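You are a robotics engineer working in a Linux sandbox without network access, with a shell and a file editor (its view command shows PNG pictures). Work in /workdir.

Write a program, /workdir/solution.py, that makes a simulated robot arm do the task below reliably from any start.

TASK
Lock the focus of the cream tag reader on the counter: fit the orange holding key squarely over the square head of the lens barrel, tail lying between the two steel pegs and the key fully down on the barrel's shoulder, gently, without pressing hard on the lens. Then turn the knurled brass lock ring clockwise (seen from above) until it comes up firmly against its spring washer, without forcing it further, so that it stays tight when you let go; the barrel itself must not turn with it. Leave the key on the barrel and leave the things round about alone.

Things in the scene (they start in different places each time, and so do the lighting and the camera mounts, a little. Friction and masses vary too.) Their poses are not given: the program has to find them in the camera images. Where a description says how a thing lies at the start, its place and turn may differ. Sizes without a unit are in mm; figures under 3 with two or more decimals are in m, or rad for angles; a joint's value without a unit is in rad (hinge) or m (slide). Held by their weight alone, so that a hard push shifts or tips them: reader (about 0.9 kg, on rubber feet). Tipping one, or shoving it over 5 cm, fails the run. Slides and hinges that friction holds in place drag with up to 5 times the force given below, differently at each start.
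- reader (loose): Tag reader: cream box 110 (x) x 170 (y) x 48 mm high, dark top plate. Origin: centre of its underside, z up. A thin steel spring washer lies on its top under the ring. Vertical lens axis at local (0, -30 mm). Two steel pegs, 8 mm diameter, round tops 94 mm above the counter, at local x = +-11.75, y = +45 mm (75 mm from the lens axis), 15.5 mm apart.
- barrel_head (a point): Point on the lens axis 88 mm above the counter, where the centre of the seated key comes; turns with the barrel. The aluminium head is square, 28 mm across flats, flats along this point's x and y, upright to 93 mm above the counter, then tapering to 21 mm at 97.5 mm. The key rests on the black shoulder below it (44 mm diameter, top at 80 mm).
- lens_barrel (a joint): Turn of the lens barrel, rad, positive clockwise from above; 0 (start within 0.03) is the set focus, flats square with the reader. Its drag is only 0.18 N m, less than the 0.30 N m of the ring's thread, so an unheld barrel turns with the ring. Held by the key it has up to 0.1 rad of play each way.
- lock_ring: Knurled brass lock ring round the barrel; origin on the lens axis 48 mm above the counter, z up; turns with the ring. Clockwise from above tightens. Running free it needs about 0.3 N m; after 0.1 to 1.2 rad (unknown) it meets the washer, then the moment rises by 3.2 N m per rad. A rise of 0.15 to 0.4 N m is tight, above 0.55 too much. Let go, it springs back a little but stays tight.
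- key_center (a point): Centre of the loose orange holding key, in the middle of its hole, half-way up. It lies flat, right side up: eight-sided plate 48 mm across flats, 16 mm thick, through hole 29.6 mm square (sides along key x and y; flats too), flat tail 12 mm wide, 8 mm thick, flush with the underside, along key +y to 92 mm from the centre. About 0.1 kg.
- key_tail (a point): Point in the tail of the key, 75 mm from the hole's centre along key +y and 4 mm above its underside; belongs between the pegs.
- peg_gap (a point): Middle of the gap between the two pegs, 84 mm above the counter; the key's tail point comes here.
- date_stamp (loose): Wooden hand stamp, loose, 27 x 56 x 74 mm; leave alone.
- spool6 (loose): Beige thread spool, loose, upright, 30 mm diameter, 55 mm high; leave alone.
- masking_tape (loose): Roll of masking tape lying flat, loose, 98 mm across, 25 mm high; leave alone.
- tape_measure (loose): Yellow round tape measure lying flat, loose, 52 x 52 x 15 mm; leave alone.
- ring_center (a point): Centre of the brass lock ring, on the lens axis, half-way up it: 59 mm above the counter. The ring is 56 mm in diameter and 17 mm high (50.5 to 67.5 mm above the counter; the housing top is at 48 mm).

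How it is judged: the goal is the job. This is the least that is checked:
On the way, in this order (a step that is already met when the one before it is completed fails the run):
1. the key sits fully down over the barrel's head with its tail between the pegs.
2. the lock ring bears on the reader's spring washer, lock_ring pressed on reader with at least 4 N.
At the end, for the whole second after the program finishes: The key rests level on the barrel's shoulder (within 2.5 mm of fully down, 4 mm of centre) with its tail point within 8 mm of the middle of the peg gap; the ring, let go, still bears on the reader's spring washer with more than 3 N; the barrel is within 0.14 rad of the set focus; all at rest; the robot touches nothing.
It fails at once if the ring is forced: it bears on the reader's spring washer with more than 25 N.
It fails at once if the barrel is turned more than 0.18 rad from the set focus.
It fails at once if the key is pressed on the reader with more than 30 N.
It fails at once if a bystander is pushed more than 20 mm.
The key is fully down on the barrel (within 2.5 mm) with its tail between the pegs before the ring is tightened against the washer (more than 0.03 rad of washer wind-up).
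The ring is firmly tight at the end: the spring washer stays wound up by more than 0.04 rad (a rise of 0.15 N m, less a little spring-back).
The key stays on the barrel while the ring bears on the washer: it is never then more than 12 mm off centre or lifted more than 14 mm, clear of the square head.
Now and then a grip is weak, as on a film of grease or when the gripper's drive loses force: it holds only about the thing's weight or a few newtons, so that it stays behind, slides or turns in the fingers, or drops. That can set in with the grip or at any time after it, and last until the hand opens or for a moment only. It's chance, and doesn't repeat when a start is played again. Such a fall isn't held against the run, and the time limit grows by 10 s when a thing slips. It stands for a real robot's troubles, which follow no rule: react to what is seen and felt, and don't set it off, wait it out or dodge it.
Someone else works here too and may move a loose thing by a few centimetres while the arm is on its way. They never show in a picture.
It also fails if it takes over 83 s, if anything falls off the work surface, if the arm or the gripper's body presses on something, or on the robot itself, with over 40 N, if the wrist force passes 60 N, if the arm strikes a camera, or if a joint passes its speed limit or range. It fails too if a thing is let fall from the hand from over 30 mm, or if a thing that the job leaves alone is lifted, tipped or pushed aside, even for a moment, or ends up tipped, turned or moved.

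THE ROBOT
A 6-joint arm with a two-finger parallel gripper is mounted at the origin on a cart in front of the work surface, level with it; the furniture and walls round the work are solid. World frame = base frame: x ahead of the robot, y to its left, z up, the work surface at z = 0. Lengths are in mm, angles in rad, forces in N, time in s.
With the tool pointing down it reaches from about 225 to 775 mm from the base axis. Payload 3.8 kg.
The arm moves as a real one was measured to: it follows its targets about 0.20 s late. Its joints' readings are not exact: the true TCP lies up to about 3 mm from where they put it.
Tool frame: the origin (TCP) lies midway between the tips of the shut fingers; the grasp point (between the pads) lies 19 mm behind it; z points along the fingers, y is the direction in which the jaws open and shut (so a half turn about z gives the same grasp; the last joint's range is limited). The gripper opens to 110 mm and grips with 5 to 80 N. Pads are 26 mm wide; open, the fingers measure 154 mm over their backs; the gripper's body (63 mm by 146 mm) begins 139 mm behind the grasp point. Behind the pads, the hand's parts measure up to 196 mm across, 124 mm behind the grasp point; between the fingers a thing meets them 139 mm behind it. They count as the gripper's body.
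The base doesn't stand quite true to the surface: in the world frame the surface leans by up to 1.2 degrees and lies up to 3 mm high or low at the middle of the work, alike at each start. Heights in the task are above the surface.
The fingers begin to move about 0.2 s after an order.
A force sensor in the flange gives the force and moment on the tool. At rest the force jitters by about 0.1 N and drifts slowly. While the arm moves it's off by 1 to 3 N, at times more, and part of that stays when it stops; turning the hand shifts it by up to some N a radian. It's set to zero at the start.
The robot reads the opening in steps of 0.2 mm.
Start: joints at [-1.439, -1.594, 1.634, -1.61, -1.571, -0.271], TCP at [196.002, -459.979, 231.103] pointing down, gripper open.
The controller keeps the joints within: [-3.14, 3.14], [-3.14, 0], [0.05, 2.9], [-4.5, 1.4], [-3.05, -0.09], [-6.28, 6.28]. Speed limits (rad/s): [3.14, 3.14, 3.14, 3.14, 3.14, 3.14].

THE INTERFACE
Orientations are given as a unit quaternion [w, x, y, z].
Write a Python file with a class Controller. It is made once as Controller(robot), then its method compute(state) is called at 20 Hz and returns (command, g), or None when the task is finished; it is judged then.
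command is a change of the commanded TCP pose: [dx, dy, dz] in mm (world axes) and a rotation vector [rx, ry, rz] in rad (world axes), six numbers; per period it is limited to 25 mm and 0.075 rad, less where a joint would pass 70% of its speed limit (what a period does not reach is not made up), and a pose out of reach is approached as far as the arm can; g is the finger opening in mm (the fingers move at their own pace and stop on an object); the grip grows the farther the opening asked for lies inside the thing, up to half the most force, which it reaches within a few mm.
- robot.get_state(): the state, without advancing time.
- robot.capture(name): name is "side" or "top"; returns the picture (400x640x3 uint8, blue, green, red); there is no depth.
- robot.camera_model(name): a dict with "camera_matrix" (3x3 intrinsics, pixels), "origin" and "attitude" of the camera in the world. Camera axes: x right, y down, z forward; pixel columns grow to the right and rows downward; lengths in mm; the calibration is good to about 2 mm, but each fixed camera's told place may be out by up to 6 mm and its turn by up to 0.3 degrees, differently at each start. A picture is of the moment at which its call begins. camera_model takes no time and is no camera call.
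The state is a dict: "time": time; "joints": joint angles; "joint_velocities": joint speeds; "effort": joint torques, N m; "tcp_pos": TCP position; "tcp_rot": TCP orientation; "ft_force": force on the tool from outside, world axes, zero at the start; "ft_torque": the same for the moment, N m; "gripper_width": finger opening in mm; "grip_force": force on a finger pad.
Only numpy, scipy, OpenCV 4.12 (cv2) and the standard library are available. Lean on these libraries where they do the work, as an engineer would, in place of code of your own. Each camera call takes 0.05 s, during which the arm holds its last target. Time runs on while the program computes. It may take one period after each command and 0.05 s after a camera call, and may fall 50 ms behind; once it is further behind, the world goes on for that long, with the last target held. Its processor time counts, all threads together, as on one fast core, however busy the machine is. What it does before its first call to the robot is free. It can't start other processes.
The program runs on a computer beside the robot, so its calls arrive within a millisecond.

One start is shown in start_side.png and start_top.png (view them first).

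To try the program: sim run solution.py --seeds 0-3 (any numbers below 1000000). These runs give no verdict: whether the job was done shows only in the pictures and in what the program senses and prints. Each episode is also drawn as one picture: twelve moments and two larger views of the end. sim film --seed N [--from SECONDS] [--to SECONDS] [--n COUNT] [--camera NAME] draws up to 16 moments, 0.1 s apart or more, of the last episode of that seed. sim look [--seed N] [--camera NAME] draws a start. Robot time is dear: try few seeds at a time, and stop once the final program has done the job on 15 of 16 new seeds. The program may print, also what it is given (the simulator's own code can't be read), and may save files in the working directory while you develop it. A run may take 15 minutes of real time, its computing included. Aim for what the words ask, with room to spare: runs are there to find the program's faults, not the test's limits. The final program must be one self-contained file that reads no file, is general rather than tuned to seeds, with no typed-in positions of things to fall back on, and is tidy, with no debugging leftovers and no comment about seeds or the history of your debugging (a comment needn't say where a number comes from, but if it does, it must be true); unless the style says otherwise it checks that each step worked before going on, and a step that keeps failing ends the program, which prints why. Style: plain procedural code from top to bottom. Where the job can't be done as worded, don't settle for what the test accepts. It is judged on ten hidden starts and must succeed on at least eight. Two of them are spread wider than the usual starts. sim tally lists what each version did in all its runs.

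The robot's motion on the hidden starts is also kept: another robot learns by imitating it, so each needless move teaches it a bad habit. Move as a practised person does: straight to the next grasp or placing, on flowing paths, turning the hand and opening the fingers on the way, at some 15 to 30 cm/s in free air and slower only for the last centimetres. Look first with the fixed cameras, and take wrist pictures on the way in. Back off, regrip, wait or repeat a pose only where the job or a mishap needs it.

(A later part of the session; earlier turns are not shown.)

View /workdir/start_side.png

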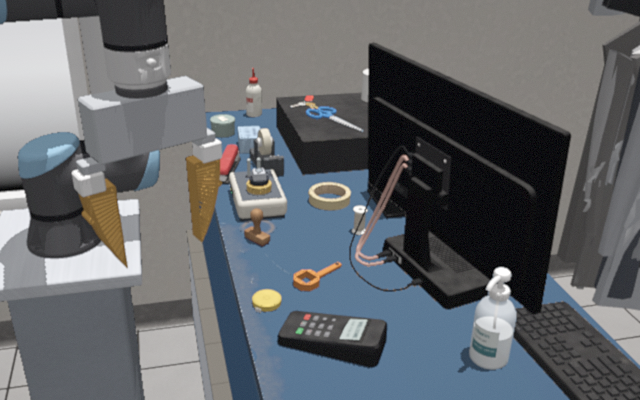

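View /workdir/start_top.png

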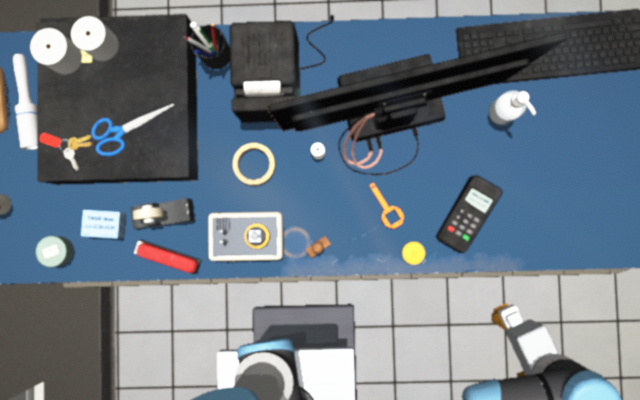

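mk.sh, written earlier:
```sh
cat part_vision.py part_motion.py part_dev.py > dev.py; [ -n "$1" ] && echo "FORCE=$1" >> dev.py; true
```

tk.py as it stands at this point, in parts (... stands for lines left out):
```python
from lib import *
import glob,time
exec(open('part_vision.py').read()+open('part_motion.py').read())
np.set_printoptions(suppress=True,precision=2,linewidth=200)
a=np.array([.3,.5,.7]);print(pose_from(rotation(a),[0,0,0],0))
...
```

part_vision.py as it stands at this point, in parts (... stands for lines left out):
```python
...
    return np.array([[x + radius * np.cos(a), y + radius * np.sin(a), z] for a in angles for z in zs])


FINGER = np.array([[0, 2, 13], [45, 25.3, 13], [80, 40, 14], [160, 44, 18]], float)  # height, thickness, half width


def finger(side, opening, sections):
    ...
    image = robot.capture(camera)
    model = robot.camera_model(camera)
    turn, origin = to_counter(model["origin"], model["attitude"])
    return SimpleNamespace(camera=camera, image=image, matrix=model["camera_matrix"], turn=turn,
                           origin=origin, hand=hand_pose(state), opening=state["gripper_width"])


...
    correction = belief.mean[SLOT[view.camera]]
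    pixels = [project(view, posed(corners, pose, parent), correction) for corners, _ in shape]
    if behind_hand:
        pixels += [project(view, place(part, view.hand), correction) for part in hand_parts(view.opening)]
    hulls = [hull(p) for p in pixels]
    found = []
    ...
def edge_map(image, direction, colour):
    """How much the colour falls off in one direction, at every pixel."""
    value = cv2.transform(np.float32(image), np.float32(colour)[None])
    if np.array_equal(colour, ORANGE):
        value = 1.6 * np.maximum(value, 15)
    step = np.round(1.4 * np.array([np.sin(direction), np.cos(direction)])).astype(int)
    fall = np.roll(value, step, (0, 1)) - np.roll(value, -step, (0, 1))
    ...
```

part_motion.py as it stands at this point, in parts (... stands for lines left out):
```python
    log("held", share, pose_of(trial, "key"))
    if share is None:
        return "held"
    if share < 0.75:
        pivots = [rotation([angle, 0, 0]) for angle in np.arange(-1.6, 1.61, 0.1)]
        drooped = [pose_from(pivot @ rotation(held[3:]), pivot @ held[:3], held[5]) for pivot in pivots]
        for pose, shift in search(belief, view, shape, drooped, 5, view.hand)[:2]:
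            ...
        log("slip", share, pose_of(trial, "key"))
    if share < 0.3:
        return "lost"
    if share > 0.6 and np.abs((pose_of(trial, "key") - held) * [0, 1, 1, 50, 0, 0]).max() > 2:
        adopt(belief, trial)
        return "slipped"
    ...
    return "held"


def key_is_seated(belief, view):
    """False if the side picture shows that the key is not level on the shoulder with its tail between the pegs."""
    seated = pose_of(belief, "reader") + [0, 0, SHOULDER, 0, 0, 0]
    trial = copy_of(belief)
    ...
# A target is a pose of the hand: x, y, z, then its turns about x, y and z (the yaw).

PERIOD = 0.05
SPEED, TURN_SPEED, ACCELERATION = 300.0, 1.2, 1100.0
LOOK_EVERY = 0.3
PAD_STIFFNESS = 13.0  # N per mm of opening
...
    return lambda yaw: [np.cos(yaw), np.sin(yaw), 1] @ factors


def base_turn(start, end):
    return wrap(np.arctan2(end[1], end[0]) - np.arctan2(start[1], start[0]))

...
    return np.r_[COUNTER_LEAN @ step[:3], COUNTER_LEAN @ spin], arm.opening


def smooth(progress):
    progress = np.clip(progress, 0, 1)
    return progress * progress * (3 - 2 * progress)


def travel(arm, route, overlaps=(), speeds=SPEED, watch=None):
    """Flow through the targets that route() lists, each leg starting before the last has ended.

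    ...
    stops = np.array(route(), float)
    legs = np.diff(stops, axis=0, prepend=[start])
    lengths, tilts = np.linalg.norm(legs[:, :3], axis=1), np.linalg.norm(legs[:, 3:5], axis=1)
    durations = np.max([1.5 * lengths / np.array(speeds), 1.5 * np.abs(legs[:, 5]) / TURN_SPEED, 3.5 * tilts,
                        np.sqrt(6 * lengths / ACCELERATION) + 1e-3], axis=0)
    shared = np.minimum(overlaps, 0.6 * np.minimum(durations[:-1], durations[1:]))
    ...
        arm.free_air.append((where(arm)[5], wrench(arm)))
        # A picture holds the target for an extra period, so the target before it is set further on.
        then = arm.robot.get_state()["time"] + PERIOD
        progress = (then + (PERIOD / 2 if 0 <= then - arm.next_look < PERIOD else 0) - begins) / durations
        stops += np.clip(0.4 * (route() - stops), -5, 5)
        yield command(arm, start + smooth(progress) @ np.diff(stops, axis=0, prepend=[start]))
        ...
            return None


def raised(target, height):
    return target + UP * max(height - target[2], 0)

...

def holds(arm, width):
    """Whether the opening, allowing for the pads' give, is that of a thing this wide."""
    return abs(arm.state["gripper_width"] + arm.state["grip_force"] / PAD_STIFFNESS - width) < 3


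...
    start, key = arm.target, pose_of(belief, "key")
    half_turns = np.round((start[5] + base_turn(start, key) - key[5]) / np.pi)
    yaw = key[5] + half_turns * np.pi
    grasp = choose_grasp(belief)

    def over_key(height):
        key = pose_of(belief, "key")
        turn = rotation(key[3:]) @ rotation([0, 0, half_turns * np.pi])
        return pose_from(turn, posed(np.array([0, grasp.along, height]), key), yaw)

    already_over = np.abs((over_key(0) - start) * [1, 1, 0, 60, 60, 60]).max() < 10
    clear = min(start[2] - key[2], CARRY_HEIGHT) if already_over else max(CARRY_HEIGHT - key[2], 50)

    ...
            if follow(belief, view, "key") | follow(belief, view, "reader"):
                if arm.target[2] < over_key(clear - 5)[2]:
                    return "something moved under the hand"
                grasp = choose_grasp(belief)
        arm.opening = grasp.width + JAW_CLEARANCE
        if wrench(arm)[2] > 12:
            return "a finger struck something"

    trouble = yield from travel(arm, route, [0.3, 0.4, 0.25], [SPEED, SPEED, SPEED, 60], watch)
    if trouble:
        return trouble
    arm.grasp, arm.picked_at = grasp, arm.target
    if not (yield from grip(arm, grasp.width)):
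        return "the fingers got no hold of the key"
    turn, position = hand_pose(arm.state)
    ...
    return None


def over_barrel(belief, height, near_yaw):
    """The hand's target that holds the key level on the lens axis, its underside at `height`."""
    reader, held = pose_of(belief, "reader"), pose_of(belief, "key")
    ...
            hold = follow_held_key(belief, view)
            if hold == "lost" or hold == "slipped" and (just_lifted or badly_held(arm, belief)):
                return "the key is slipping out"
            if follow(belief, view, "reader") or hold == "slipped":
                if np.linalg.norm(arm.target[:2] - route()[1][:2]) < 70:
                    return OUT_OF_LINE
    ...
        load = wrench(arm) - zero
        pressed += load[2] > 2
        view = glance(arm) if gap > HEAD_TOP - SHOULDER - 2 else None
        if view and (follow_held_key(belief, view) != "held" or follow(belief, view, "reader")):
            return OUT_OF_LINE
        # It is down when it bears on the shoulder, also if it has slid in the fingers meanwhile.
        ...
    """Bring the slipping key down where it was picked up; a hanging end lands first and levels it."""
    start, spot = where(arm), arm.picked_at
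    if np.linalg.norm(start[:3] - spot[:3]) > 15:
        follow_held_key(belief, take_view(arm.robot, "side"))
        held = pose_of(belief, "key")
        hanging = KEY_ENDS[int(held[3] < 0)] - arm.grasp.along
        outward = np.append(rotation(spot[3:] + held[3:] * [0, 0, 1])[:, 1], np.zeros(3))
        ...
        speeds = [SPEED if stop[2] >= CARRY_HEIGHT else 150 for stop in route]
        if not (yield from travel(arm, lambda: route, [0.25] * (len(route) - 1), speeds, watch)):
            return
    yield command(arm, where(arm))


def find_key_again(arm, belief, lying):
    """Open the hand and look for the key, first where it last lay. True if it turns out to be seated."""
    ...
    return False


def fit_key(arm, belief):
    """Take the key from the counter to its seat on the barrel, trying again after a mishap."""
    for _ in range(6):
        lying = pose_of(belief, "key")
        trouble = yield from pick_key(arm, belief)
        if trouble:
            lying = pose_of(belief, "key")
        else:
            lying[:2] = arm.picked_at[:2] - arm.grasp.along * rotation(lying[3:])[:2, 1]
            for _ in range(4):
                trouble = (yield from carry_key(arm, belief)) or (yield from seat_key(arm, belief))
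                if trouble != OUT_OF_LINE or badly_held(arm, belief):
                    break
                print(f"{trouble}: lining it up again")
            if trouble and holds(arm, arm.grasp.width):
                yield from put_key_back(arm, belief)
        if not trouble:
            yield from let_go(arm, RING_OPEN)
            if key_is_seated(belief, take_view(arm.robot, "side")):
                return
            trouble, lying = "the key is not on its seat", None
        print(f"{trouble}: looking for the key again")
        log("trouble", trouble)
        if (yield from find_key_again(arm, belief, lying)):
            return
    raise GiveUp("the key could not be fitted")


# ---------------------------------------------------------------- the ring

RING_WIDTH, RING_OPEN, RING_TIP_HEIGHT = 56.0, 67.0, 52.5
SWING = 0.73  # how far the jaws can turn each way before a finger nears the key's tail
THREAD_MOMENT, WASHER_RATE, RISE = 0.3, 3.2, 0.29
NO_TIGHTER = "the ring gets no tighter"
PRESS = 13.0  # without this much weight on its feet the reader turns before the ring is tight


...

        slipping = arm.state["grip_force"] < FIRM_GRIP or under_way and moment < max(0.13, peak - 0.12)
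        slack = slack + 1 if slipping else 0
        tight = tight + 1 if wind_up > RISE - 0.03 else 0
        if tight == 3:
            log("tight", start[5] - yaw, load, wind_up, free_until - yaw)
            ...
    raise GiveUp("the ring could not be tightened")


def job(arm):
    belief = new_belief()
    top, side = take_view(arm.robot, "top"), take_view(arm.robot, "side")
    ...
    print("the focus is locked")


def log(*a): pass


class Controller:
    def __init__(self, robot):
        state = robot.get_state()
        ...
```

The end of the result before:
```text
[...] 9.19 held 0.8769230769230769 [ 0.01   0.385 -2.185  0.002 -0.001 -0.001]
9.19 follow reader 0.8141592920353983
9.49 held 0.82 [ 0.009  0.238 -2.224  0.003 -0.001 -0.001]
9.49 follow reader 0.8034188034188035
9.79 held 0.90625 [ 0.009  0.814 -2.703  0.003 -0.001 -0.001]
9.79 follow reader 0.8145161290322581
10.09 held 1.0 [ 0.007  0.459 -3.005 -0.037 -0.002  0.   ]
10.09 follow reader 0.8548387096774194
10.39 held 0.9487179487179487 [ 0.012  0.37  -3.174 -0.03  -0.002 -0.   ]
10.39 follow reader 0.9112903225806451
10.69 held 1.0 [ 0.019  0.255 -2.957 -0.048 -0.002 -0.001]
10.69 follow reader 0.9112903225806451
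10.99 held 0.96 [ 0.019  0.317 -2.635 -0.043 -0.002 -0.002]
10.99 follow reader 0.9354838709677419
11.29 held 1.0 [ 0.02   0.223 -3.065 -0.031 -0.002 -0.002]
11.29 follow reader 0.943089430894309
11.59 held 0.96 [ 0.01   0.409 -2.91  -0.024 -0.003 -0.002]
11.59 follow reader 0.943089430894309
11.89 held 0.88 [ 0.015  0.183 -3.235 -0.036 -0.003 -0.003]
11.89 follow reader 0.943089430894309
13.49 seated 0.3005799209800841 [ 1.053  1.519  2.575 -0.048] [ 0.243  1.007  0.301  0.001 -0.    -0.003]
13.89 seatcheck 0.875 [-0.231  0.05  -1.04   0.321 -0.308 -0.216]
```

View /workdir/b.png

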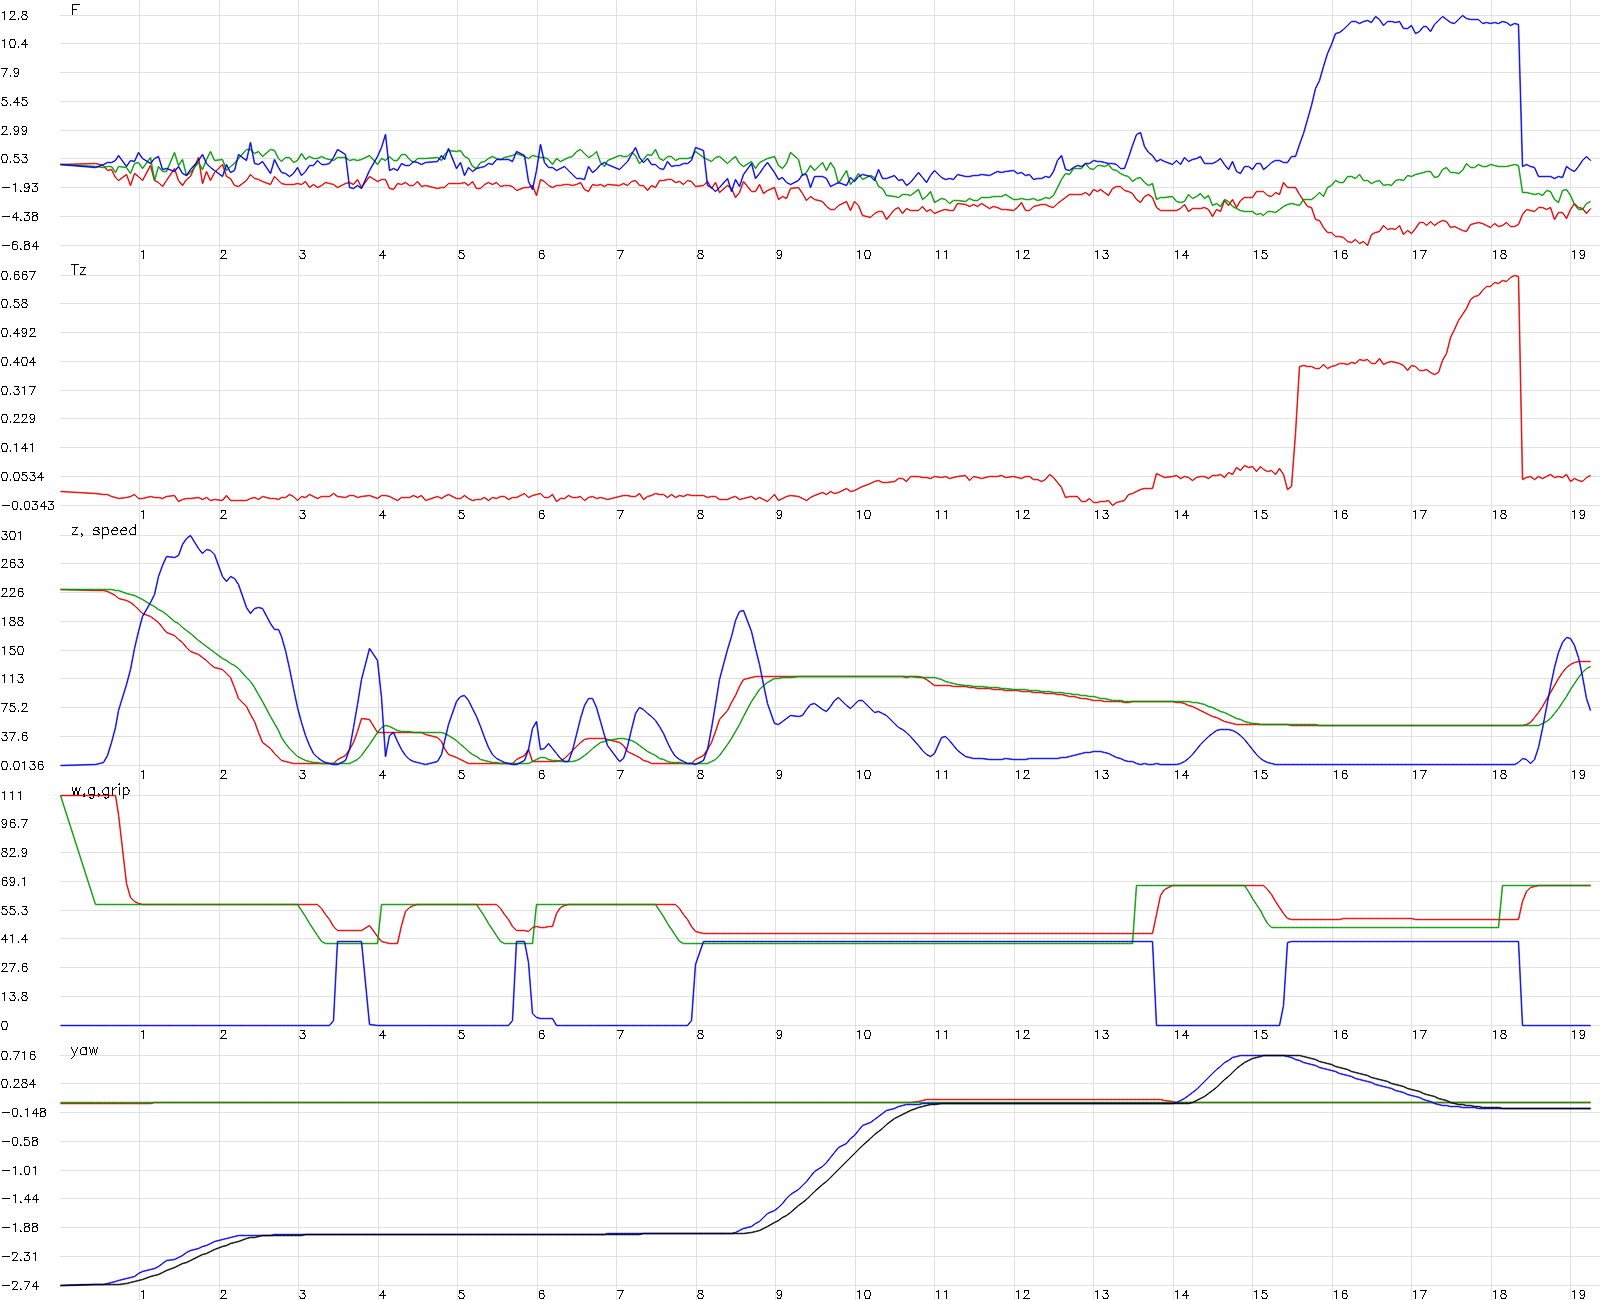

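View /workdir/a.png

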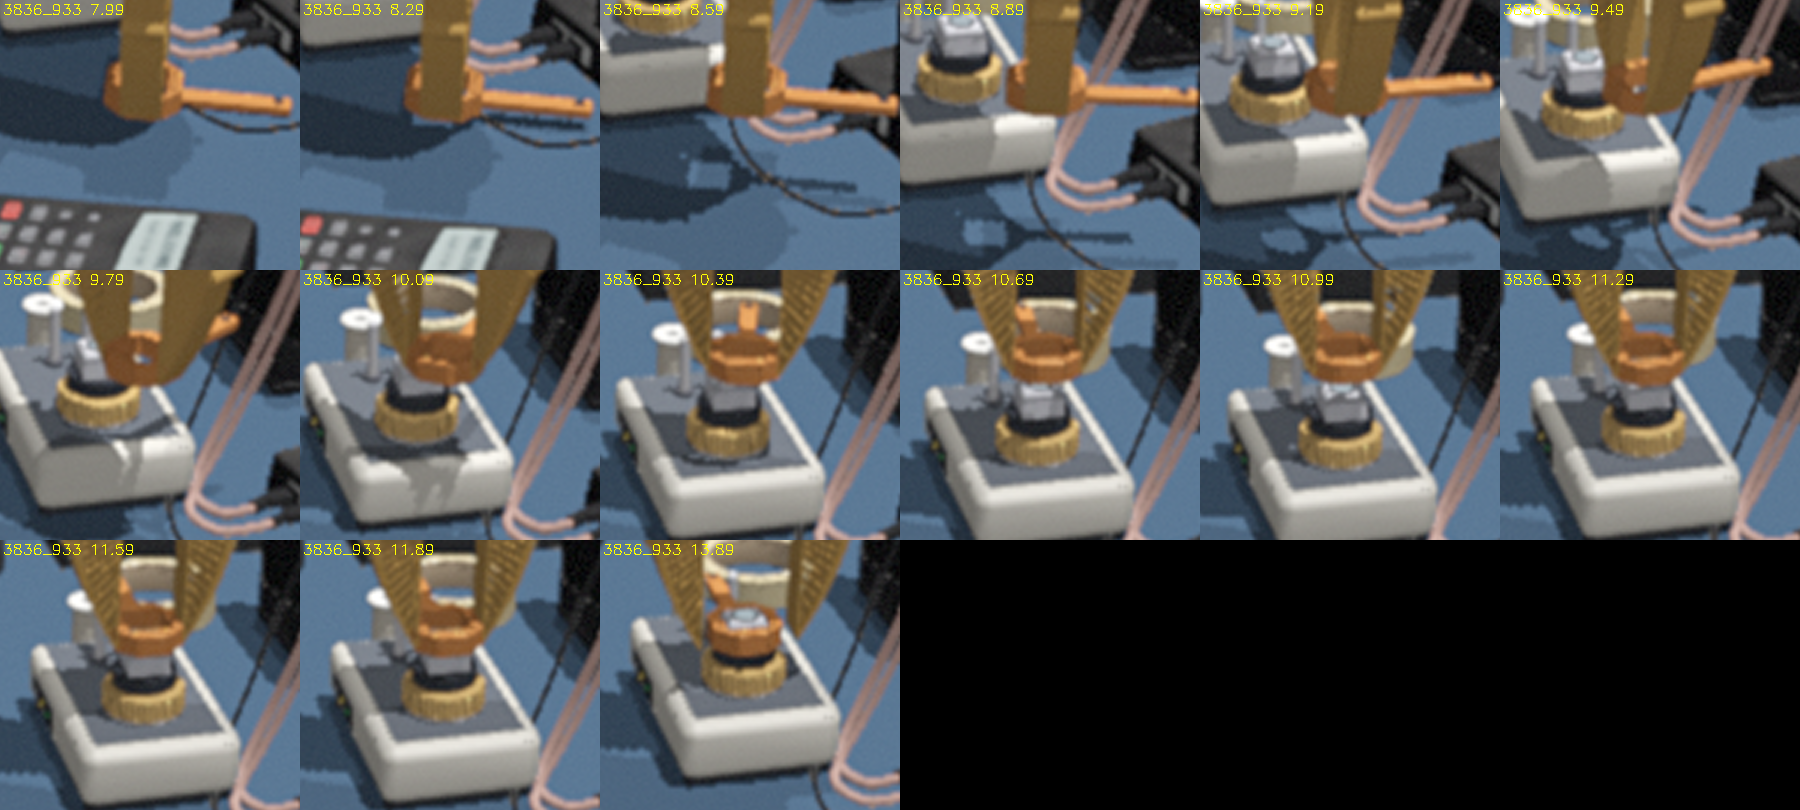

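```bash
cd /workdir; python3 - <<'E'
s=open('part_vision.py').read()
s=s.replace('''    return SimpleNamespace(camera=camera, image=image, matrix=model["camera_matrix"], turn=turn,
                           origin=origin, hand=hand_pose(state), opening=state["gripper_width"])''','''    hand, opening = hand_pose(state), state["gripper_width"]
    return SimpleNamespace(camera=camera, image=image, matrix=model["camera_matrix"], turn=turn, origin=origin,
                           hand=hand, opening=opening, hiding=[place(part, hand) for part in hand_parts(opening)])''')
s=s.replace("[project(view, place(part, view.hand), correction) for part in hand_parts(view.opening)]","[project(view, part, correction) for part in view.hiding]")
s=s.replace('''    if np.array_equal(colour, ORANGE):
''','''    if np.array_equal(colour, ORANGE):  # grey against the blue counter must not count
''')
s=s.replace('''FINGER = np.array([[0, 2, 13], [45, 25.3, 13], [80, 40, 14], [160, 44, 18]], float)  # height, thickness, half width
''','''# Sections through a finger: height above its tip, thickness, half width.
FINGER = np.array([[0, 2, 13], [45, 25.3, 13], [80, 40, 14], [160, 44, 18]])
''')
open('part_vision.py','w').write(s)
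s=open('part_motion.py').read()
def rep(a,b,new):
    global s
    i=s.index(a);j=s.index(b,i+1);s=s[:i]+new+s[j:]
s=s.replace("if share < 0.75:\n        pivots","if share < 0.6:\n        pivots").replace("[0, 1, 1, 50, 0, 0]).max() > 2:","[0, 1, 1, 33, 0, 0]).max() > 2.5:")
s=s.replace('''def key_is_seated(''','''def follow_reader_behind_key(belief, view):
    view.hiding += [posed(corners, pose_of(belief, "key"), view.hand) for corners, _ in KEY["side"]]
    return follow(belief, view, "reader")


def key_is_seated(''')
s=s.replace('if follow(belief, view, "reader") or hold','if follow_reader_behind_key(belief, view) or hold').replace('!= "held" or follow(belief, view, "reader"))','!= "held" or follow_reader_behind_key(belief, view))')
s=s.replace('''"""False if the side picture shows that the key is not level on the shoulder with its tail between the pegs."""''','''"""Whether the key, as far as it is in view, lies level on the shoulder, its tail between the pegs."""''')
rep("def smooth(","def travel",'''def progress_at(elapsed, duration):
    """The share of a leg covered by speeding up smoothly, cruising and slowing down smoothly."""
    ramp = np.minimum(RAMP, duration / 2)

    def covered(time):
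        part = np.clip(time / ramp, 0, 1)
        return ramp * (part ** 3 - part ** 4 / 2) + np.maximum(time - ramp, 0)

    return (covered(elapsed) - covered(elapsed - duration + ramp)) / (duration - ramp)


''')
rep("    durations = np.max(","    shared =",'''    cruise = np.max([lengths / speeds, np.abs(legs[:, 5]) / TURN_SPEED, tilts / TILT_SPEED], axis=0)
    durations = np.maximum(cruise + np.minimum(cruise, RAMP), np.sqrt(6 * lengths / ACCELERATION)) + 1e-3
''')
rep("        progress = (then","def raised",'''        then += PERIOD / 2 if 0 <= then - arm.next_look < PERIOD else 0
        stops += np.clip(0.4 * (route() - stops), -5, 5)
        legs = np.diff(stops, axis=0, prepend=[start])
        yield command(arm, start + progress_at(then - begins, durations) @ legs)
        if then >= begins[-1] + durations[-1] and mismatch(route()[-1], arm.target) < 0.3:
            return None


''')
s=s.replace('''def base_turn(''','''def mismatch(pose, other):
    """The largest difference between two poses, a turn counting as its sweep at 60 mm."""
    return np.abs((pose - other) * [1, 1, 1, 60, 60, 60]).max()


def base_turn(''')
s=s.replace("already_over = np.abs((over_key(0) - start) * [1, 1, 0, 60, 60, 60]).max() < 10","already_over = mismatch(over_key(start[2] - key[2]), start) < 10")
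s=s.replace("SPEED, TURN_SPEED, ACCELERATION = 300.0, 1.2, 1100.0","SPEED, TURN_SPEED, TILT_SPEED = 280.0, 1.15, 0.45\nACCELERATION, RAMP = 1100.0, 0.5")
s=s.replace("[SPEED, SPEED, SPEED, 60], watch)\n    if trouble:\n","[SPEED, SPEED, SPEED, 75], watch)\n    if trouble:\n        yield command(arm, where(arm))\n")
s=s.replace("PAD_STIFFNESS - width) < 3","PAD_STIFFNESS - width) < 4.5")
s=s.replace('''    grasp = choose_grasp(belief)

    def over_key''','''    grasp = choose_grasp(belief)
    if not 240 < np.hypot(*key[:2]) < 740:
        raise GiveUp("the key is out of reach")

    def over_key''')
rep("def fit_key","# ------",'''def fit_key(arm, belief):
    """Take the key from the counter to its seat on the barrel, trying again after a mishap."""
    for _ in range(6):
        trouble = yield from pick_key(arm, belief)
        lying = pose_of(belief, "key")
        if not trouble:
            take_in_hand(arm, belief)
            for _ in range(4):
                trouble = (yield from carry_key(arm, belief)) or (yield from seat_key(arm, belief))
                if trouble != OUT_OF_LINE or badly_held(arm, belief):
                    break
                print(f"{trouble}: lining it up again")
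            if trouble and holds(arm, arm.grasp.width):
                yield from put_key_back(arm, belief)
            if np.linalg.norm(arm.target[:3] - arm.picked_at[:3]) > 70:
                lying = None
        if not trouble:
            yield from let_go(arm, RING_OPEN)
            if key_is_seated(belief, take_view(arm.robot, "side")):
                return
            trouble, lying = "the key is not on its seat", None
        print(f"{trouble}: looking for the key again")
        log("trouble", trouble)
        if (yield from find_key_again(arm, belief, lying)):
            return
    raise GiveUp("the key could not be fitted")


''')
rep('''    if not (yield from grip(arm, grasp.width)):''',"def over_barrel",'''    return None if (yield from grip(arm, grasp.width)) else "the fingers got no hold of the key"


def take_in_hand(arm, belief):
    """Restate the key's pose relative to the hand, whose jaws have centred and squared it."""
    key, hand = pose_of(belief, "key"), where(arm)
    _, along, up = (key[:3] - hand[:3]) @ rotation(hand[3:])
    reset(belief, "key", [0, along, up, 0, 0, np.pi * np.round((key[5] - hand[5]) / np.pi)], HELD_DOUBT)


''')
s=s.replace('''        follow_held_key(belief, take_view(arm.robot, "side"))
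        held = pose_of''','''        yield command(arm, where(arm))
        follow_held_key(belief, take_view(arm.robot, "side"))
        held = pose_of''')
s=s.replace("PRESS = 13.0  # without this much weight on its feet the reader turns before the ring is tight","PRESS = 13.0  # bearing down on the ring keeps the reader from turning on the counter")
s=s.replace('''THREAD_MOMENT, WASHER_RATE, RISE = 0.3, 3.2, 0.29
''','''THREAD_MOMENT = 0.3  # N m
WASHER_RATE = 3.2  # N m per rad
RISE = 0.3  # N m above the thread's moment; the turn ends just short of it
''')
s=s.replace("tight + 1 if wind_up > RISE - 0.03","tight + 1 if wind_up > RISE - 0.04")
s=s.replace("def job(arm):","# ---------------------------------------------------------------- the job\n\ndef job(arm):")
s=s.replace("def log(*a): pass\n\n\n","")
open('part_motion.py','w').write(s)
E
cat > build.sh <<'E'
cat part_vision.py part_motion.py | grep -v -E '^\s+log\(' > solution.py
E
sh build.sh; cat solution.py
F="drawn|0.00 find|printed|seatcheck"
sh mk.sh "dict(when=(0.6,1.9),dur=[0.05,0.1],g=48.0)"; sim run dev.py --seeds 60-63 | tee out.txt| grep -v -E "$F"
```

```text
"""Fit the holding key on the tag reader's lens barrel, then tighten the lock ring.

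Lengths are in mm. Everything is worked out in the counter's frame (z = 0 on its surface).
The hand's frame has its origin at the TCP, x along the jaws' travel and z up.
"""
from types import SimpleNamespace

import cv2
import numpy as np
from scipy.linalg import block_diag
from scipy.spatial.transform import Rotation

cv2.setNumThreads(1)

# The counter's surface in the robot's frame, measured by touching it with the fingers.
COUNTER_LEAN = Rotation.from_rotvec([-0.0100, 0.0030, 0.0]).as_matrix()
COUNTER_ORIGIN = np.array([0.0, 0.0, -2.25])
HAND_IN_TOOL = np.array([[0.0, -1.0, 0.0], [-1.0, 0.0, 0.0], [0.0, 0.0, -1.0]])


# ---------------------------------------------------------------- shapes
# A shape is a list of convex parts, (corners, colour). The colour is a weighting of blue, green
# and red that is higher inside the part than round it; a part without one only hides others.

ORANGE = np.float32([0, -1, 1])
GOLD = np.float32([-1, 0, 1])
BRIGHT = np.float32([0.2, 0.4, 0.4])
DARK = np.float32([-0.6, -0.5, -0.5])


def box(xs, ys, zs):
    return np.array([[x, y, z] for x in xs for y in ys for z in zs], float)


def prism(radius, sides, zs, x=0.0, y=0.0):
    angles = (np.arange(sides) + 0.5) * 2 * np.pi / sides
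    return np.array([[x + radius * np.cos(a), y + radius * np.sin(a), z] for a in angles for z in zs])


# Sections through a finger: height above its tip, thickness, half width.
FINGER = np.array([[0, 2, 13], [45, 25.3, 13], [80, 40, 14], [160, 44, 18]])


def finger(side, opening, sections):
    return np.vstack([box([side * opening / 2, side * (opening / 2 + thickness)], [-half, half], [height])
                      for height, thickness, half in sections])


def finger_tips(opening):
    return [(finger(side, opening, sections), colour)
            for sections, colour in [(FINGER[:2], GOLD), (FINGER[1:], None)] for side in (-1, 1)]


def hand_parts(opening):
    return ([finger(side, opening, FINGER) for side in (-1, 1)]
            + [box([-75, 75], [-33, 33], [155, 240]), prism(50, 8, [240, 480])])


# The key's origin is the middle of its underside's hole; the reader's is the foot of the lens axis.
# The top camera overexposes the key, which it therefore sees as gold.
KEY = {camera: [(box([-6, 6], [22, 92], [0, 8]), colour), (prism(26, 8, [0, 16]), colour)]
       for camera, colour in [("side", ORANGE), ("top", GOLD)]}
READER = [(box([-44, 44], [-44, 104], [48.5]), DARK),  # top plate
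          (prism(28, 24, [50.5, 67.5]), GOLD),  # ring
          (prism(20, 12, [70, 80]), None), (box([-14, 14], [-14, 14], [80, 97]), None),  # barrel
          (prism(4, 4, [48, 94], -11.75, 75), None), (prism(4, 4, [48, 94], 11.75, 75), None)]  # pegs
HOUSING = [(box([-55, 55], [-55, 115], [42]), BRIGHT)]  # too rounded to measure by, but easy to spot


# ---------------------------------------------------------------- vision
# One Kalman filter holds six numbers (shift, then turn) for each of these. For a camera they
# correct its told pose; for the key they are relative to the hand while it is held.

SLOT = {name: slice(6 * i, 6 * i + 6) for i, name in enumerate(["top", "side", "fingers", "key", "reader"])}
CAMERA_DOUBT = [3.0, 3.0, 3.0, 0.003, 0.003, 0.003]
LYING_DOUBT = [20.0, 20.0, 0.2, 1e-3, 1e-3, 0.2]
HELD_DOUBT = [0.2, 1.5, 1.0, 0.04, 0.01, 0.01]
SLIPPED_DOUBT = [0.2, 2.0, 3.0, 0.12, 0.01, 0.01]
FALLEN_DOUBT = [20.0, 20.0, 30.0, 0.2, 0.2, 0.2]
COUNTER_SPAN = 170  # pixels searched each way from below the top camera
WORLD = (np.eye(3), np.zeros(3))
GLARE = {"top": 0.5, "side": 0.15}  # pixels
EDGE_CAP = 70  # a fall in colour this large counts as a full edge


def wrap(angle):
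    return (angle + np.pi) % (2 * np.pi) - np.pi


def rotation(angles):
    """Turn about y, then x, then z."""
    (cx, cy, cz), (sx, sy, sz) = np.cos(angles), np.sin(angles)
    return np.array([[cz * cy - sz * sx * sy, -sz * cx, cz * sy + sz * sx * cy],
                     [sz * cy + cz * sx * sy, cz * cx, sz * sy - cz * sx * cy],
                     [-cx * sy, sx, cx * cy]])


def pose_from(turn, position, near_yaw):
    """Six numbers for a frame, with the yaw that is nearest to `near_yaw`."""
    about_y, about_x, yaw = Rotation.from_matrix(turn).as_euler("yxz")
    return np.r_[position, about_x, about_y, near_yaw + wrap(yaw - near_yaw)]


def to_counter(position, quaternion):
    turn = Rotation.from_quat(quaternion, scalar_first=True).as_matrix()
    return COUNTER_LEAN.T @ turn, COUNTER_LEAN.T @ (position - COUNTER_ORIGIN)


def hand_pose(state):
    turn, position = to_counter(state["tcp_pos"], state["tcp_rot"])
    return turn @ HAND_IN_TOOL, position


def place(points, frame):
    return points @ frame[0].T + frame[1]


def posed(points, pose, parent=WORLD):
    return place(place(points, (rotation(pose[3:]), pose[:3])), parent)


def project(view, points, correction):
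    turn = view.turn @ rotation(correction[3:])
    rays = (points - view.origin - correction[:3]) @ turn @ view.matrix.T
    return rays[:, :2] / rays[:, 2:]


def reset(belief, name, pose, doubt):
    """Forget what was known of one thing and start again from `pose`."""
    slot = SLOT[name]
    belief.mean[slot] = pose
    belief.cov[slot, :] = belief.cov[:, slot] = 0
    belief.cov[slot, slot] = np.diag(np.square(doubt))


def new_belief():
    belief = SimpleNamespace(mean=np.zeros(6 * len(SLOT)), cov=np.eye(6 * len(SLOT)))
    for camera in ("top", "side"):
        reset(belief, camera, 0, CAMERA_DOUBT)
    return belief


def take_view(robot, camera):
    state = robot.get_state()
    image = robot.capture(camera)
    model = robot.camera_model(camera)
    turn, origin = to_counter(model["origin"], model["attitude"])
    hand, opening = hand_pose(state), state["gripper_width"]
    return SimpleNamespace(camera=camera, image=image, matrix=model["camera_matrix"], turn=turn, origin=origin,
                           hand=hand, opening=opening, hiding=[place(part, hand) for part in hand_parts(opening)])


def hull(pixels):
    """Corner indices of the convex hull, and the outward normal of the edge after each."""
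    order = cv2.convexHull(np.float32(pixels), returnPoints=False).ravel()
    edges = pixels[np.roll(order, -1)] - pixels[order]
    return order, edges[:, ::-1] * [1, -1] / np.maximum(np.hypot(*edges.T), 1e-9)[:, None]


def outline(belief, view, shape, pose, parent=WORLD, behind_hand=True, spacing=1.5):
    """Points on the shape's visible outline: in its frame, in the picture, normals, colours."""
    correction = belief.mean[SLOT[view.camera]]
    pixels = [project(view, posed(corners, pose, parent), correction) for corners, _ in shape]
    if behind_hand:
        pixels += [project(view, part, correction) for part in view.hiding]
    hulls = [hull(p) for p in pixels]
    found = []
    for i, (corners, colour) in enumerate(shape):
        if colour is None:
            continue
        order, normals = hulls[i]
        loop = np.append(order, order[0])
        along = np.append(0, np.cumsum(np.hypot(*np.diff(pixels[i][loop], axis=0).T)))
        stops = np.arange(spacing / 2, along[-1], spacing)
        both = np.hstack([corners, pixels[i]])[loop]
        points = np.column_stack([np.interp(stops, along, column) for column in both.T])
        rows = np.hstack([points, normals[np.searchsorted(along, stops) - 1], np.tile(colour, (len(stops), 1))])
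        for j, (order, normals) in enumerate(hulls):
            if j > i or (j < i and shape[j][1] is colour):
                outside = rows[:, 3:5] @ normals.T - (pixels[j][order] * normals).sum(1)
                rows = rows[outside.max(1) > 1.2]
        found.append(rows)
    return np.split(np.vstack(found), [3, 5, 7], axis=1)


def edge_offsets(image, pixels, normals, colours, span=3.0):
    """How far along each normal the colour falls off, and whether there is such an edge."""
    steps = np.arange(-span - 1, span + 1.01, 0.5)
    grid = np.float32(pixels[:, None] + normals[:, None] * steps[None, :, None])
    values = np.einsum("nsc,nc->ns", cv2.remap(image, grid, None, cv2.INTER_LINEAR), colours)
    falls = values[:, :-2] - values[:, 2:]
    falls = falls[:, :-2] / 2 + falls[:, 1:-1] + falls[:, 2:] / 2
    best = np.clip(np.argmax(falls, axis=1), 1, falls.shape[1] - 2)
    before, peak, after = (falls[np.arange(len(best)), best + k] for k in (-1, 0, 1))
    real = (peak > 22) & (peak >= before) & (peak >= after)
    between = 0.5 * (before - after) / np.minimum(before - 2 * peak + after, -1e-6)
    return np.where(real, steps[best + 2] + 0.5 * between, 0), real


def fit(belief, view, name, shape, parent=WORLD, shift=(0, 0), least=0.55):
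    """Match a shape's outline to the picture and return the share of it that matches.

    The belief is updated only if that share is at least `least`. None means too little is in view.
    """
    camera, body = SLOT[view.camera], SLOT[name]
    points, pixels, normals, colours = outline(belief, view, shape, belief.mean[body], parent, name != "fingers")
    if len(points) < (40 if name == "reader" else 15):
        return None
    free = np.r_[camera, body]

    def across(mean):
        return (project(view, posed(points, mean[body], parent), mean[camera]) * normals).sum(1)

    predicted = across(belief.mean)
    jacobian = np.zeros((len(points), len(belief.mean)))
    for k in free:
        jacobian[:, k] = (across(belief.mean + 1e-5 * (np.arange(len(belief.mean)) == k)) - predicted) / 1e-5
    # Glare swells or shrinks an outline evenly: one more unknown for each colour.
    swelling = (colours[:, None] == np.unique(colours, axis=0)).all(2)
    jacobian = np.hstack([jacobian, swelling])
    prior = block_diag(np.linalg.inv(belief.cov), np.eye(swelling.shape[1]) / GLARE[view.camera] ** 2)
    moved = normals @ shift
    for span, tolerance in [(3.0, 2.5), (2.0, 1.2), (2.0, 0.7), (2.0, 0.6)]:
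        offsets, real = edge_offsets(view.image, pixels + normals * moved[:, None], normals, colours, span)
        # Errors along an outline go together, so a picture counts as only a few measurements.
        weights = real / (1 + (offsets / tolerance) ** 2) ** 2 * 60 / max(len(points), 60)
        cov = np.linalg.inv(prior + jacobian.T @ (jacobian * weights[:, None]))
        change = cov @ jacobian.T @ (weights * (moved + offsets))
        moved = jacobian @ change
    share = np.mean(real & (np.abs(offsets) < 0.8))
    if share >= least:
        kept = len(belief.mean)
        belief.mean, belief.cov = belief.mean + change[:kept], cov[:kept, :kept]
    return share


def search(belief, view, shape, poses, reach, parent=WORLD, behind_hand=True):
    """Slide the shape's outline, in each of the poses, up to `reach` pixels over the picture.

    Returns each pose with its best shift in pixels, the best match first.
    """
    centre = project(view, posed(np.zeros((1, 3)), poses[0], parent), belief.mean[SLOT[view.camera]])[0]
    margin = 80
    size = 2 * reach + 1
    corner = np.round(centre).astype(int) - reach - margin
    window = cv2.warpAffine(view.image, np.float32([[1, 0, -corner[0]], [0, 1, -corner[1]]]),
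                            (size + 2 * margin,) * 2, flags=cv2.INTER_NEAREST)
    edge_maps = {}
    matches = []
    for pose in poses:
        _, pixels, normals, colours = outline(belief, view, shape, pose, parent, behind_hand, spacing=3.0)
        cells = np.clip(np.round(pixels - corner - reach).astype(int), 0, 2 * margin)
        sectors = np.round(np.arctan2(normals[:, 1], normals[:, 0]) / (np.pi / 4)).astype(int) % 8
        total = np.zeros((size, size), np.uint16)
        for (column, row), sector, colour in zip(cells, sectors, colours):
            label = (sector, colour.tobytes())
            if label not in edge_maps:
                edge_maps[label] = edge_map(window, sector * np.pi / 4, colour)
            total += edge_maps[label][row:row + size, column:column + size]
        _, best, _, cell = cv2.minMaxLoc(total)
        matches.append((best / (len(cells) + 4), pose, np.array(cell, float) - reach))
    return [match[1:] for match in sorted(matches, key=lambda match: -match[0])]


def edge_map(image, direction, colour):
    """How much the colour falls off in one direction, at every pixel."""
    value = cv2.transform(np.float32(image), np.float32(colour)[None])
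    if np.array_equal(colour, ORANGE):  # grey against the blue counter must not count
        value = 1.6 * np.maximum(value, 15)
    step = np.round(1.4 * np.array([np.sin(direction), np.cos(direction)])).astype(int)
    fall = np.roll(value, step, (0, 1)) - np.roll(value, -step, (0, 1))
    return np.uint16(np.clip(fall, 0, EDGE_CAP))


def shifted(belief, view, pose, shift, height):
    """The pose, slid over the counter so that its point at `height` moves by `shift` pixels."""
    correction = belief.mean[SLOT[view.camera]]
    pixel = project(view, pose[None, :3] + [0, 0, height], correction)[0] + shift
    ray = view.turn @ rotation(correction[3:]) @ np.linalg.solve(view.matrix, np.append(pixel, 1))
    origin = view.origin + correction[:3]
    point = origin + ray * (pose[2] + height - origin[2]) / ray[2]
    return np.r_[point[:2], pose[2:]]


def copy_of(belief):
    return SimpleNamespace(mean=belief.mean.copy(), cov=belief.cov.copy())


def adopt(belief, trial):
    belief.mean, belief.cov = trial.mean, trial.cov


def pose_of(belief, name):
    return belief.mean[SLOT[name]].copy()


def shape_of(name, view):
    return KEY[view.camera] if name == "key" else READER


def turned(pose, axis, angles):
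    return [pose + angle * np.eye(6)[3 + axis] for angle in angles]


def sight_fingers(belief, view, doubt=0.4, reach=0):
    """Tie the side camera to the hand by the finger tips it shows."""
    reset(belief, "fingers", 0, [doubt] * 3 + [1e-4] * 3)
    shape = finger_tips(view.opening)
    shift = search(belief, view, shape, [np.zeros(6)], reach, view.hand, False)[0][1] if reach else (0, 0)
    fit(belief, view, "fingers", shape, view.hand, shift)


def settle(belief, view, name, shape, pose, least):
    """Fit a lying thing afresh, starting from a rough pose; True if enough of it matches."""
    for _ in range(2):
        trial = copy_of(belief)
        reset(trial, name, pose, LYING_DOUBT)
        share = fit(trial, view, name, shape, least=0)
        pose = pose_of(trial, name)
    if share is None or share < least:
        return False
    adopt(belief, trial)
    return True


def find(belief, view, name, poses, reach, least=0.68):
    """Look for a thing that lies as in one of the poses, up to `reach` pixels away; True if found."""
    shape = shape_of(name, view)
    housing = HOUSING if (name, view.camera) == ("reader", "top") else []
    pose, shift = search(belief, view, housing + shape, poses, reach, behind_hand=view.camera == "side")[0]
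    pose = shifted(belief, view, pose, shift, 8 if name == "key" else 55)
    if settle(belief, view, name, shape, pose, least):
< truncated lines 333-649 >
...eld from travel(arm, route, [0.3, 0.4, 0.25], [SPEED, SPEED, SPEED, 75], watch)
    if trouble:
        yield command(arm, where(arm))
        return trouble
    arm.grasp, arm.picked_at = grasp, arm.target
    return None if (yield from grip(arm, grasp.width)) else "the fingers got no hold of the key"


def take_in_hand(arm, belief):
    """Restate the key's pose relative to the hand, whose jaws have centred and squared it."""
    key, hand = pose_of(belief, "key"), where(arm)
    _, along, up = (key[:3] - hand[:3]) @ rotation(hand[3:])
    reset(belief, "key", [0, along, up, 0, 0, np.pi * np.round((key[5] - hand[5]) / np.pi)], HELD_DOUBT)


def over_barrel(belief, height, near_yaw):
    """The hand's target that holds the key level on the lens axis, its underside at `height`."""
    reader, held = pose_of(belief, "reader"), pose_of(belief, "key")
    turn = rotation(reader[3:]) @ rotation(held[3:]).T
    return pose_from(turn, reader[:3] + [0, 0, height] - turn @ held[:3], near_yaw)


def slid_out(arm, belief):
    """How far the gripped part of the key has sunk in the fingers."""
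    return -posed(np.array([0, arm.grasp.along, TIP_CLEARANCE]), pose_of(belief, "key"))[2]


def badly_held(arm, belief):
    return abs(pose_of(belief, "key")[3]) > 0.35 or slid_out(arm, belief) > arm.grasp.thickness / 2


def carry_key(arm, belief):
    """Bring the key to just above the barrel's head. Returns what went wrong, or None."""
    start = arm.target
    yaw = over_barrel(belief, CARRY_HEIGHT, start[5])[5]

    def route():
        above, near = (over_barrel(belief, height, yaw) for height in (CARRY_HEIGHT, HEAD_TOP + 4))
        return [raised(start, above[2]), above, near]

    def watch():
        if not holds(arm, arm.grasp.width):
            return "the key dropped"
        just_lifted = np.linalg.norm(where(arm)[:3] - arm.picked_at[:3]) < 60
        if just_lifted and arm.state["grip_force"] < FIRM_GRIP:
            return "the grip is weak"
        view = glance(arm)
        if view:
            sight_fingers(belief, view)
            hold = follow_held_key(belief, view)
            if hold == "lost" or hold == "slipped" and (just_lifted or badly_held(arm, belief)):
                return "the key is slipping out"
            if follow_reader_behind_key(belief, view) or hold == "slipped":
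                if np.linalg.norm(arm.target[:2] - route()[1][:2]) < 70:
                    return OUT_OF_LINE

    return (yield from travel(arm, route, [0.4, 0.25], watch=watch))


def seat_key(arm, belief):
    """Lower the key onto the shoulder, yielding sideways. Returns what went wrong, or None."""
    seated = over_barrel(belief, SHOULDER, arm.target[5])
    zero = wrench(arm)
    slack = np.array([1.2, 1.2, np.inf, 0.05])
    pressed = 0
    for _ in range(160):
        if not holds(arm, arm.grasp.width):
            return "the key dropped"
        gap = where(arm)[2] - seated[2]
        if gap > HEAD_TOP - SHOULDER + 1 and wrench(arm)[2] - zero[2] < 2:
            zero += 0.3 * (wrench(arm) - zero)
        load = wrench(arm) - zero
        pressed += load[2] > 2
        view = glance(arm) if gap > HEAD_TOP - SHOULDER - 2 else None
        if view and (follow_held_key(belief, view) != "held" or follow_reader_behind_key(belief, view)):
            return OUT_OF_LINE
        # It is down when it bears on the shoulder, also if it has slid in the fingers meanwhile.
        if gap < 1.2 and load[2] > 2 or gap < -1.5 or gap < 10 and pressed > 14:
            belief.mean[SLOT["reader"]][:2] += (where(arm) - seated)[:2]
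            yield command(arm, raised(arm.target, where(arm)[2]))
            return None
        if pressed > 40:
            break
        sink = PERIOD * np.interp(arm.target[2] - seated[2], [0.5, 3, 8, 11], [4, 18, 18, 9])
        if load[2] > 2:
            sink = min(sink, 0.04 * (6 - load[2]))
        give = np.clip((load - np.clip(load, -slack, slack)) * [0.04, 0.04, 0, 0.01], -0.3, 0.3)
        target = arm.target + [give[0], give[1], -sink, 0, 0, give[3]]
        yield command(arm, raised(target, where(arm)[2] - 0.4) if load[2] > 4 else target)
    return OUT_OF_LINE


def put_key_back(arm, belief):
    """Bring the slipping key down where it was picked up; a hanging end lands first and levels it."""
    start, spot = where(arm), arm.picked_at
    if np.linalg.norm(start[:3] - spot[:3]) > 15:
        yield command(arm, where(arm))
        follow_held_key(belief, take_view(arm.robot, "side"))
        held = pose_of(belief, "key")
        hanging = KEY_ENDS[int(held[3] < 0)] - arm.grasp.along
        outward = np.append(rotation(spot[3:] + held[3:] * [0, 0, 1])[:, 1], np.zeros(3))
        spot = spot + UP * (6 + max(slid_out(arm, belief), 0))
        route = [spot + hanging * (1 - np.cos(angle)) * outward + abs(hanging * np.sin(angle)) * UP
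                 for angle in np.linspace(0, held[3], 1 + int(abs(held[3]) / 0.25))[::-1]]
        if np.linalg.norm(start[:2] - route[0][:2]) > 15:
            height = CARRY_HEIGHT + route[0][2] - spot[2]
            route = [raised(arm.target, height), raised(route[0], height)] + route

        def watch():
            return not holds(arm, arm.grasp.width) or wrench(arm)[2] > 12

        speeds = [SPEED if stop[2] >= CARRY_HEIGHT else 150 for stop in route]
        if not (yield from travel(arm, lambda: route, [0.25] * (len(route) - 1), speeds, watch)):
            return
    yield command(arm, where(arm))


def find_key_again(arm, belief, lying):
    """Open the hand and look for the key, first where it last lay. True if it turns out to be seated."""
    yield from let_go(arm, max(arm.opening, arm.grasp.width + JAW_CLEARANCE))
    if lying is not None:
        yield from rise(arm, lying[2] + 35)
        yield from pause(arm, 3)
        if find_near(belief, take_view(arm.robot, "side"), "key", lying, 0.8):
            return False
    above = raised(arm.target, CARRY_HEIGHT + 30)
    lookout = np.r_[LOOKOUT, 0, 0, above[5] + base_turn(above, LOOKOUT)]
    yield from travel(arm, lambda: [above, lookout], [0.3])
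    top, side = take_view(arm.robot, "top"), take_view(arm.robot, "side")
    follow(belief, top, "reader")
    if key_is_seated(belief, side):
        return True
    if not find_fallen_key(belief, top, side):
        raise GiveUp("the key is out of sight, or has landed on edge or upside down")
    return False


def fit_key(arm, belief):
    """Take the key from the counter to its seat on the barrel, trying again after a mishap."""
    for _ in range(6):
        trouble = yield from pick_key(arm, belief)
        lying = pose_of(belief, "key")
        if not trouble:
            take_in_hand(arm, belief)
            for _ in range(4):
                trouble = (yield from carry_key(arm, belief)) or (yield from seat_key(arm, belief))
                if trouble != OUT_OF_LINE or badly_held(arm, belief):
                    break
                print(f"{trouble}: lining it up again")
            if trouble and holds(arm, arm.grasp.width):
                yield from put_key_back(arm, belief)
            if np.linalg.norm(arm.target[:3] - arm.picked_at[:3]) > 70:
                lying = None
        if not trouble:
            yield from let_go(arm, RING_OPEN)
            if key_is_seated(belief, take_view(arm.robot, "side")):
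                return
            trouble, lying = "the key is not on its seat", None
        print(f"{trouble}: looking for the key again")
        if (yield from find_key_again(arm, belief, lying)):
            return
    raise GiveUp("the key could not be fitted")


# ---------------------------------------------------------------- the ring

RING_WIDTH, RING_OPEN, RING_TIP_HEIGHT = 56.0, 67.0, 52.5
SWING = 0.73  # how far the jaws can turn each way before a finger nears the key's tail
THREAD_MOMENT = 0.3  # N m
WASHER_RATE = 3.2  # N m per rad
RISE = 0.3  # N m above the thread's moment; the turn ends just short of it
NO_TIGHTER = "the ring gets no tighter"
PRESS = 13.0  # bearing down on the ring keeps the reader from turning on the counter


def turn_ring(arm, last_yaw, press, free_running):
    """Grip the ring and turn it clockwise until it is tight. Returns what went wrong, or None.

    Moments measured before the washer is met are added to the list `free_running`.
    """
    idle = idle_wrench(arm)
    if not (yield from grip(arm, RING_WIDTH)):
        return "the fingers got no hold of the ring"
    start = arm.target
    free_until, peak, tight, slack = start[5], 0.0, 0, 0
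    for _ in range(200):
        yaw = where(arm)[5]
        load = wrench(arm) - idle(yaw)
        moment, peak = load[3], max(peak, load[3])
        under_way = start[5] - yaw > 0.04
        if under_way and abs(moment - THREAD_MOMENT) < 0.07:
            free_running.append(moment)
        wind_up = moment - np.median(free_running + [THREAD_MOMENT] * 3)
        if wind_up < 0.08:
            free_until = yaw

        slipping = arm.state["grip_force"] < FIRM_GRIP or under_way and moment < max(0.13, peak - 0.12)
        slack = slack + 1 if slipping else 0
        tight = tight + 1 if wind_up > RISE - 0.04 else 0
        if tight == 3:
            print(f"the ring is tight: its moment rose by {wind_up:.2f} N m")
            return None
        if slack == 3 or arm.target[2] < start[2] - 2.5:
            return "the fingers slip on the ring"
        if free_until - yaw > 0.2:
            break
        if yaw < last_yaw + 0.01:
            return "the stroke is used up"

        target = arm.target.copy()
        target[:2] += 0.012 * (load[:2] - np.clip(load[:2], -1.5, 1.5))
        target[2] -= 0 if slipping else 0.012 * (press - load[2])
        # The target never leads the ring by more than the turn that would wind the washer up fully.
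        lead = 0 if slipping else min(RISE - wind_up, RISE) / WASHER_RATE
        target[5] = max(target[5] - 0.022, yaw - lead, last_yaw)
        yield command(arm, target)
    return NO_TIGHTER


def tighten_ring(arm, belief):
    """Reach down past the key and tighten the ring, taking a new grip where needed."""
    free_running, press, swing = [], PRESS, SWING
    for _ in range(6):
        reader = pose_of(belief, "reader")
        square = arm.target[5] + wrap(2 * (reader[5] - arm.target[5])) / 2
        grasp = np.r_[reader[:2], RING_TIP_HEIGHT, 0, 0, square + swing]
        centred = np.r_[grasp[:2], arm.target[2], 0, 0, arm.target[5]]
        arm.opening = RING_OPEN
        yield from travel(arm, lambda: [centred, grasp], [0.15])
        trouble = yield from turn_ring(arm, square - SWING, press, free_running)
        yield from let_go(arm, RING_OPEN)
        if not trouble:
            return
        print(f"{trouble}: taking a new grip")
        follow(belief, take_view(arm.robot, "side"), "reader")
        if trouble == NO_TIGHTER:
            press = min(press + 6, 25)
        swing = arm.target[5] - square if arm.target[5] - square > 0.35 - SWING else 0.0
    raise GiveUp("the ring could not be tightened")


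# ---------------------------------------------------------------- the job

def job(arm):
    belief = new_belief()
    top, side = take_view(arm.robot, "top"), take_view(arm.robot, "side")
    sight_fingers(belief, side, doubt=2.0, reach=9)
    for name in ("key", "reader"):
        if not survey(belief, top, side, name):
            raise GiveUp(f"the {name} is nowhere to be seen")
    yield command(arm, arm.target)

    yield from fit_key(arm, belief)
    yield from tighten_ring(arm, belief)

    yield from rise(arm, 135)
    yield from pause(arm, 2)
    view = take_view(arm.robot, "side")
    follow(belief, view, "reader")
    if not key_is_seated(belief, view):
        raise GiveUp("the key no longer seems to be on its seat")
    print("the focus is locked")


class Controller:
    def __init__(self, robot):
        state = robot.get_state()
        self.arm = SimpleNamespace(robot=robot, state=state, target=pose_from(*hand_pose(state), 0.0),
                                   opening=state["gripper_width"], next_look=0.0, free_air=[], grasp=BY_HEAD,
                                   picked_at=None)
        self.steps = job(self.arm)

    def compute(self, state):
        self.arm.state = state
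        try:
            return next(self.steps, None)
        except GiveUp as reason:
            print(f"stopped: {reason}")
            return None
seed 60: ran (15.47 s, 0.42 s of it while the program computed)
  peaks (forces smoothed over 0.04 s; joint_speed as a share of its limit): {'wrist_N': 13.08, 'joint_speed': 0.35}
    the ring is tight: its moment rose by 0.28 N m
    the focus is locked
    log 4128_1259
    3.32 force at 4.064419689477171 0.1
    8.22 seated 0.18114780311627499 [-0.21   0.348  2.158  0.   ] [-0.023  0.051  0.181 -0.     0.    -0.   ]
    13.02 tight 0.8799630863298349 [-1.729  2.578 13.198  0.584] 0.2792521844394634 0.09809960902831172
seed 61: ran (15.25 s, 0.4 s of it while the program computed)
  peaks (forces smoothed over 0.04 s; joint_speed as a share of its limit): {'wrist_N': 15.0, 'joint_speed': 0.35}; upsets: ['holding_key was moved 24 mm at 1.8 s']
    the key has moved
    the ring is tight: its moment rose by 0.28 N m
    the focus is locked
    log 3997_1011
    2.05 find side key 1.0 [ 472.22  -167.115    0.011   -0.       0.      -1.016]
    3.55 force at 5.070071440765327 0.1
    8.00 seated 0.4872647607552949 [-0.783  0.254  5.257  0.025] [ 0.846 -0.02   0.487 -0.    -0.     0.   ]
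    12.80 tight 0.8508252129494809 [-3.18   0.799 12.391  0.594] 0.28186428713688383 0.10903339056675296
seed 62: ran (15.26 s, 0.36 s of it while the program computed)
  peaks (forces smoothed over 0.04 s; joint_speed as a share of its limit): {'wrist_N': 15.05, 'joint_speed': 0.35}; upsets: ['holding_key was moved 25 mm at 1.6 s']
    the key has moved
    the ring is tight: its moment rose by 0.28 N m
    the focus is locked
    log 4069_1217
    1.71 find side key 1.0 [ 426.797 -284.69     0.015   -0.       0.      -1.201]
    3.36 force at 4.790705989699583 0.05
    7.71 seated 0.11645829786029083 [-0.524 -0.151  4.782  0.001] [ 0.195 -0.042  0.116 -0.001 -0.     0.   ]
    12.81 tight 0.9840526706820361 [-2.174  2.222 12.93   0.582] 0.27542564264822456 0.1011478971098288
seed 63: ran (15.32 s, 0.57 s of it while the program computed)
  peaks (forces smoothed over 0.04 s; joint_speed as a share of its limit): {'wrist_N': 14.6, 'joint_speed': 0.35}; upsets: ['holding_key was moved 30 mm at 2.0 s']
    the key has moved
    the ring is tight: its moment rose by 0.27 N m
    the focus is locked
    log 4033_969
    2.22 find side key 0.9896907216494846 [ 420.793 -210.546    0.061    0.       0.      -1.799]
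    3.57 force at 4.555425796227542 0.05
    8.52 seated 0.1715392970425853 [-0.436 -0.5    2.355  0.007] [-0.065 -0.052  0.172 -0.     0.     0.001]
    12.87 tight 0.6680291548127777 [-1.866  2.26  12.779  0.58 ] 0.2739626735951332 0.1027197391351557
4 run
```

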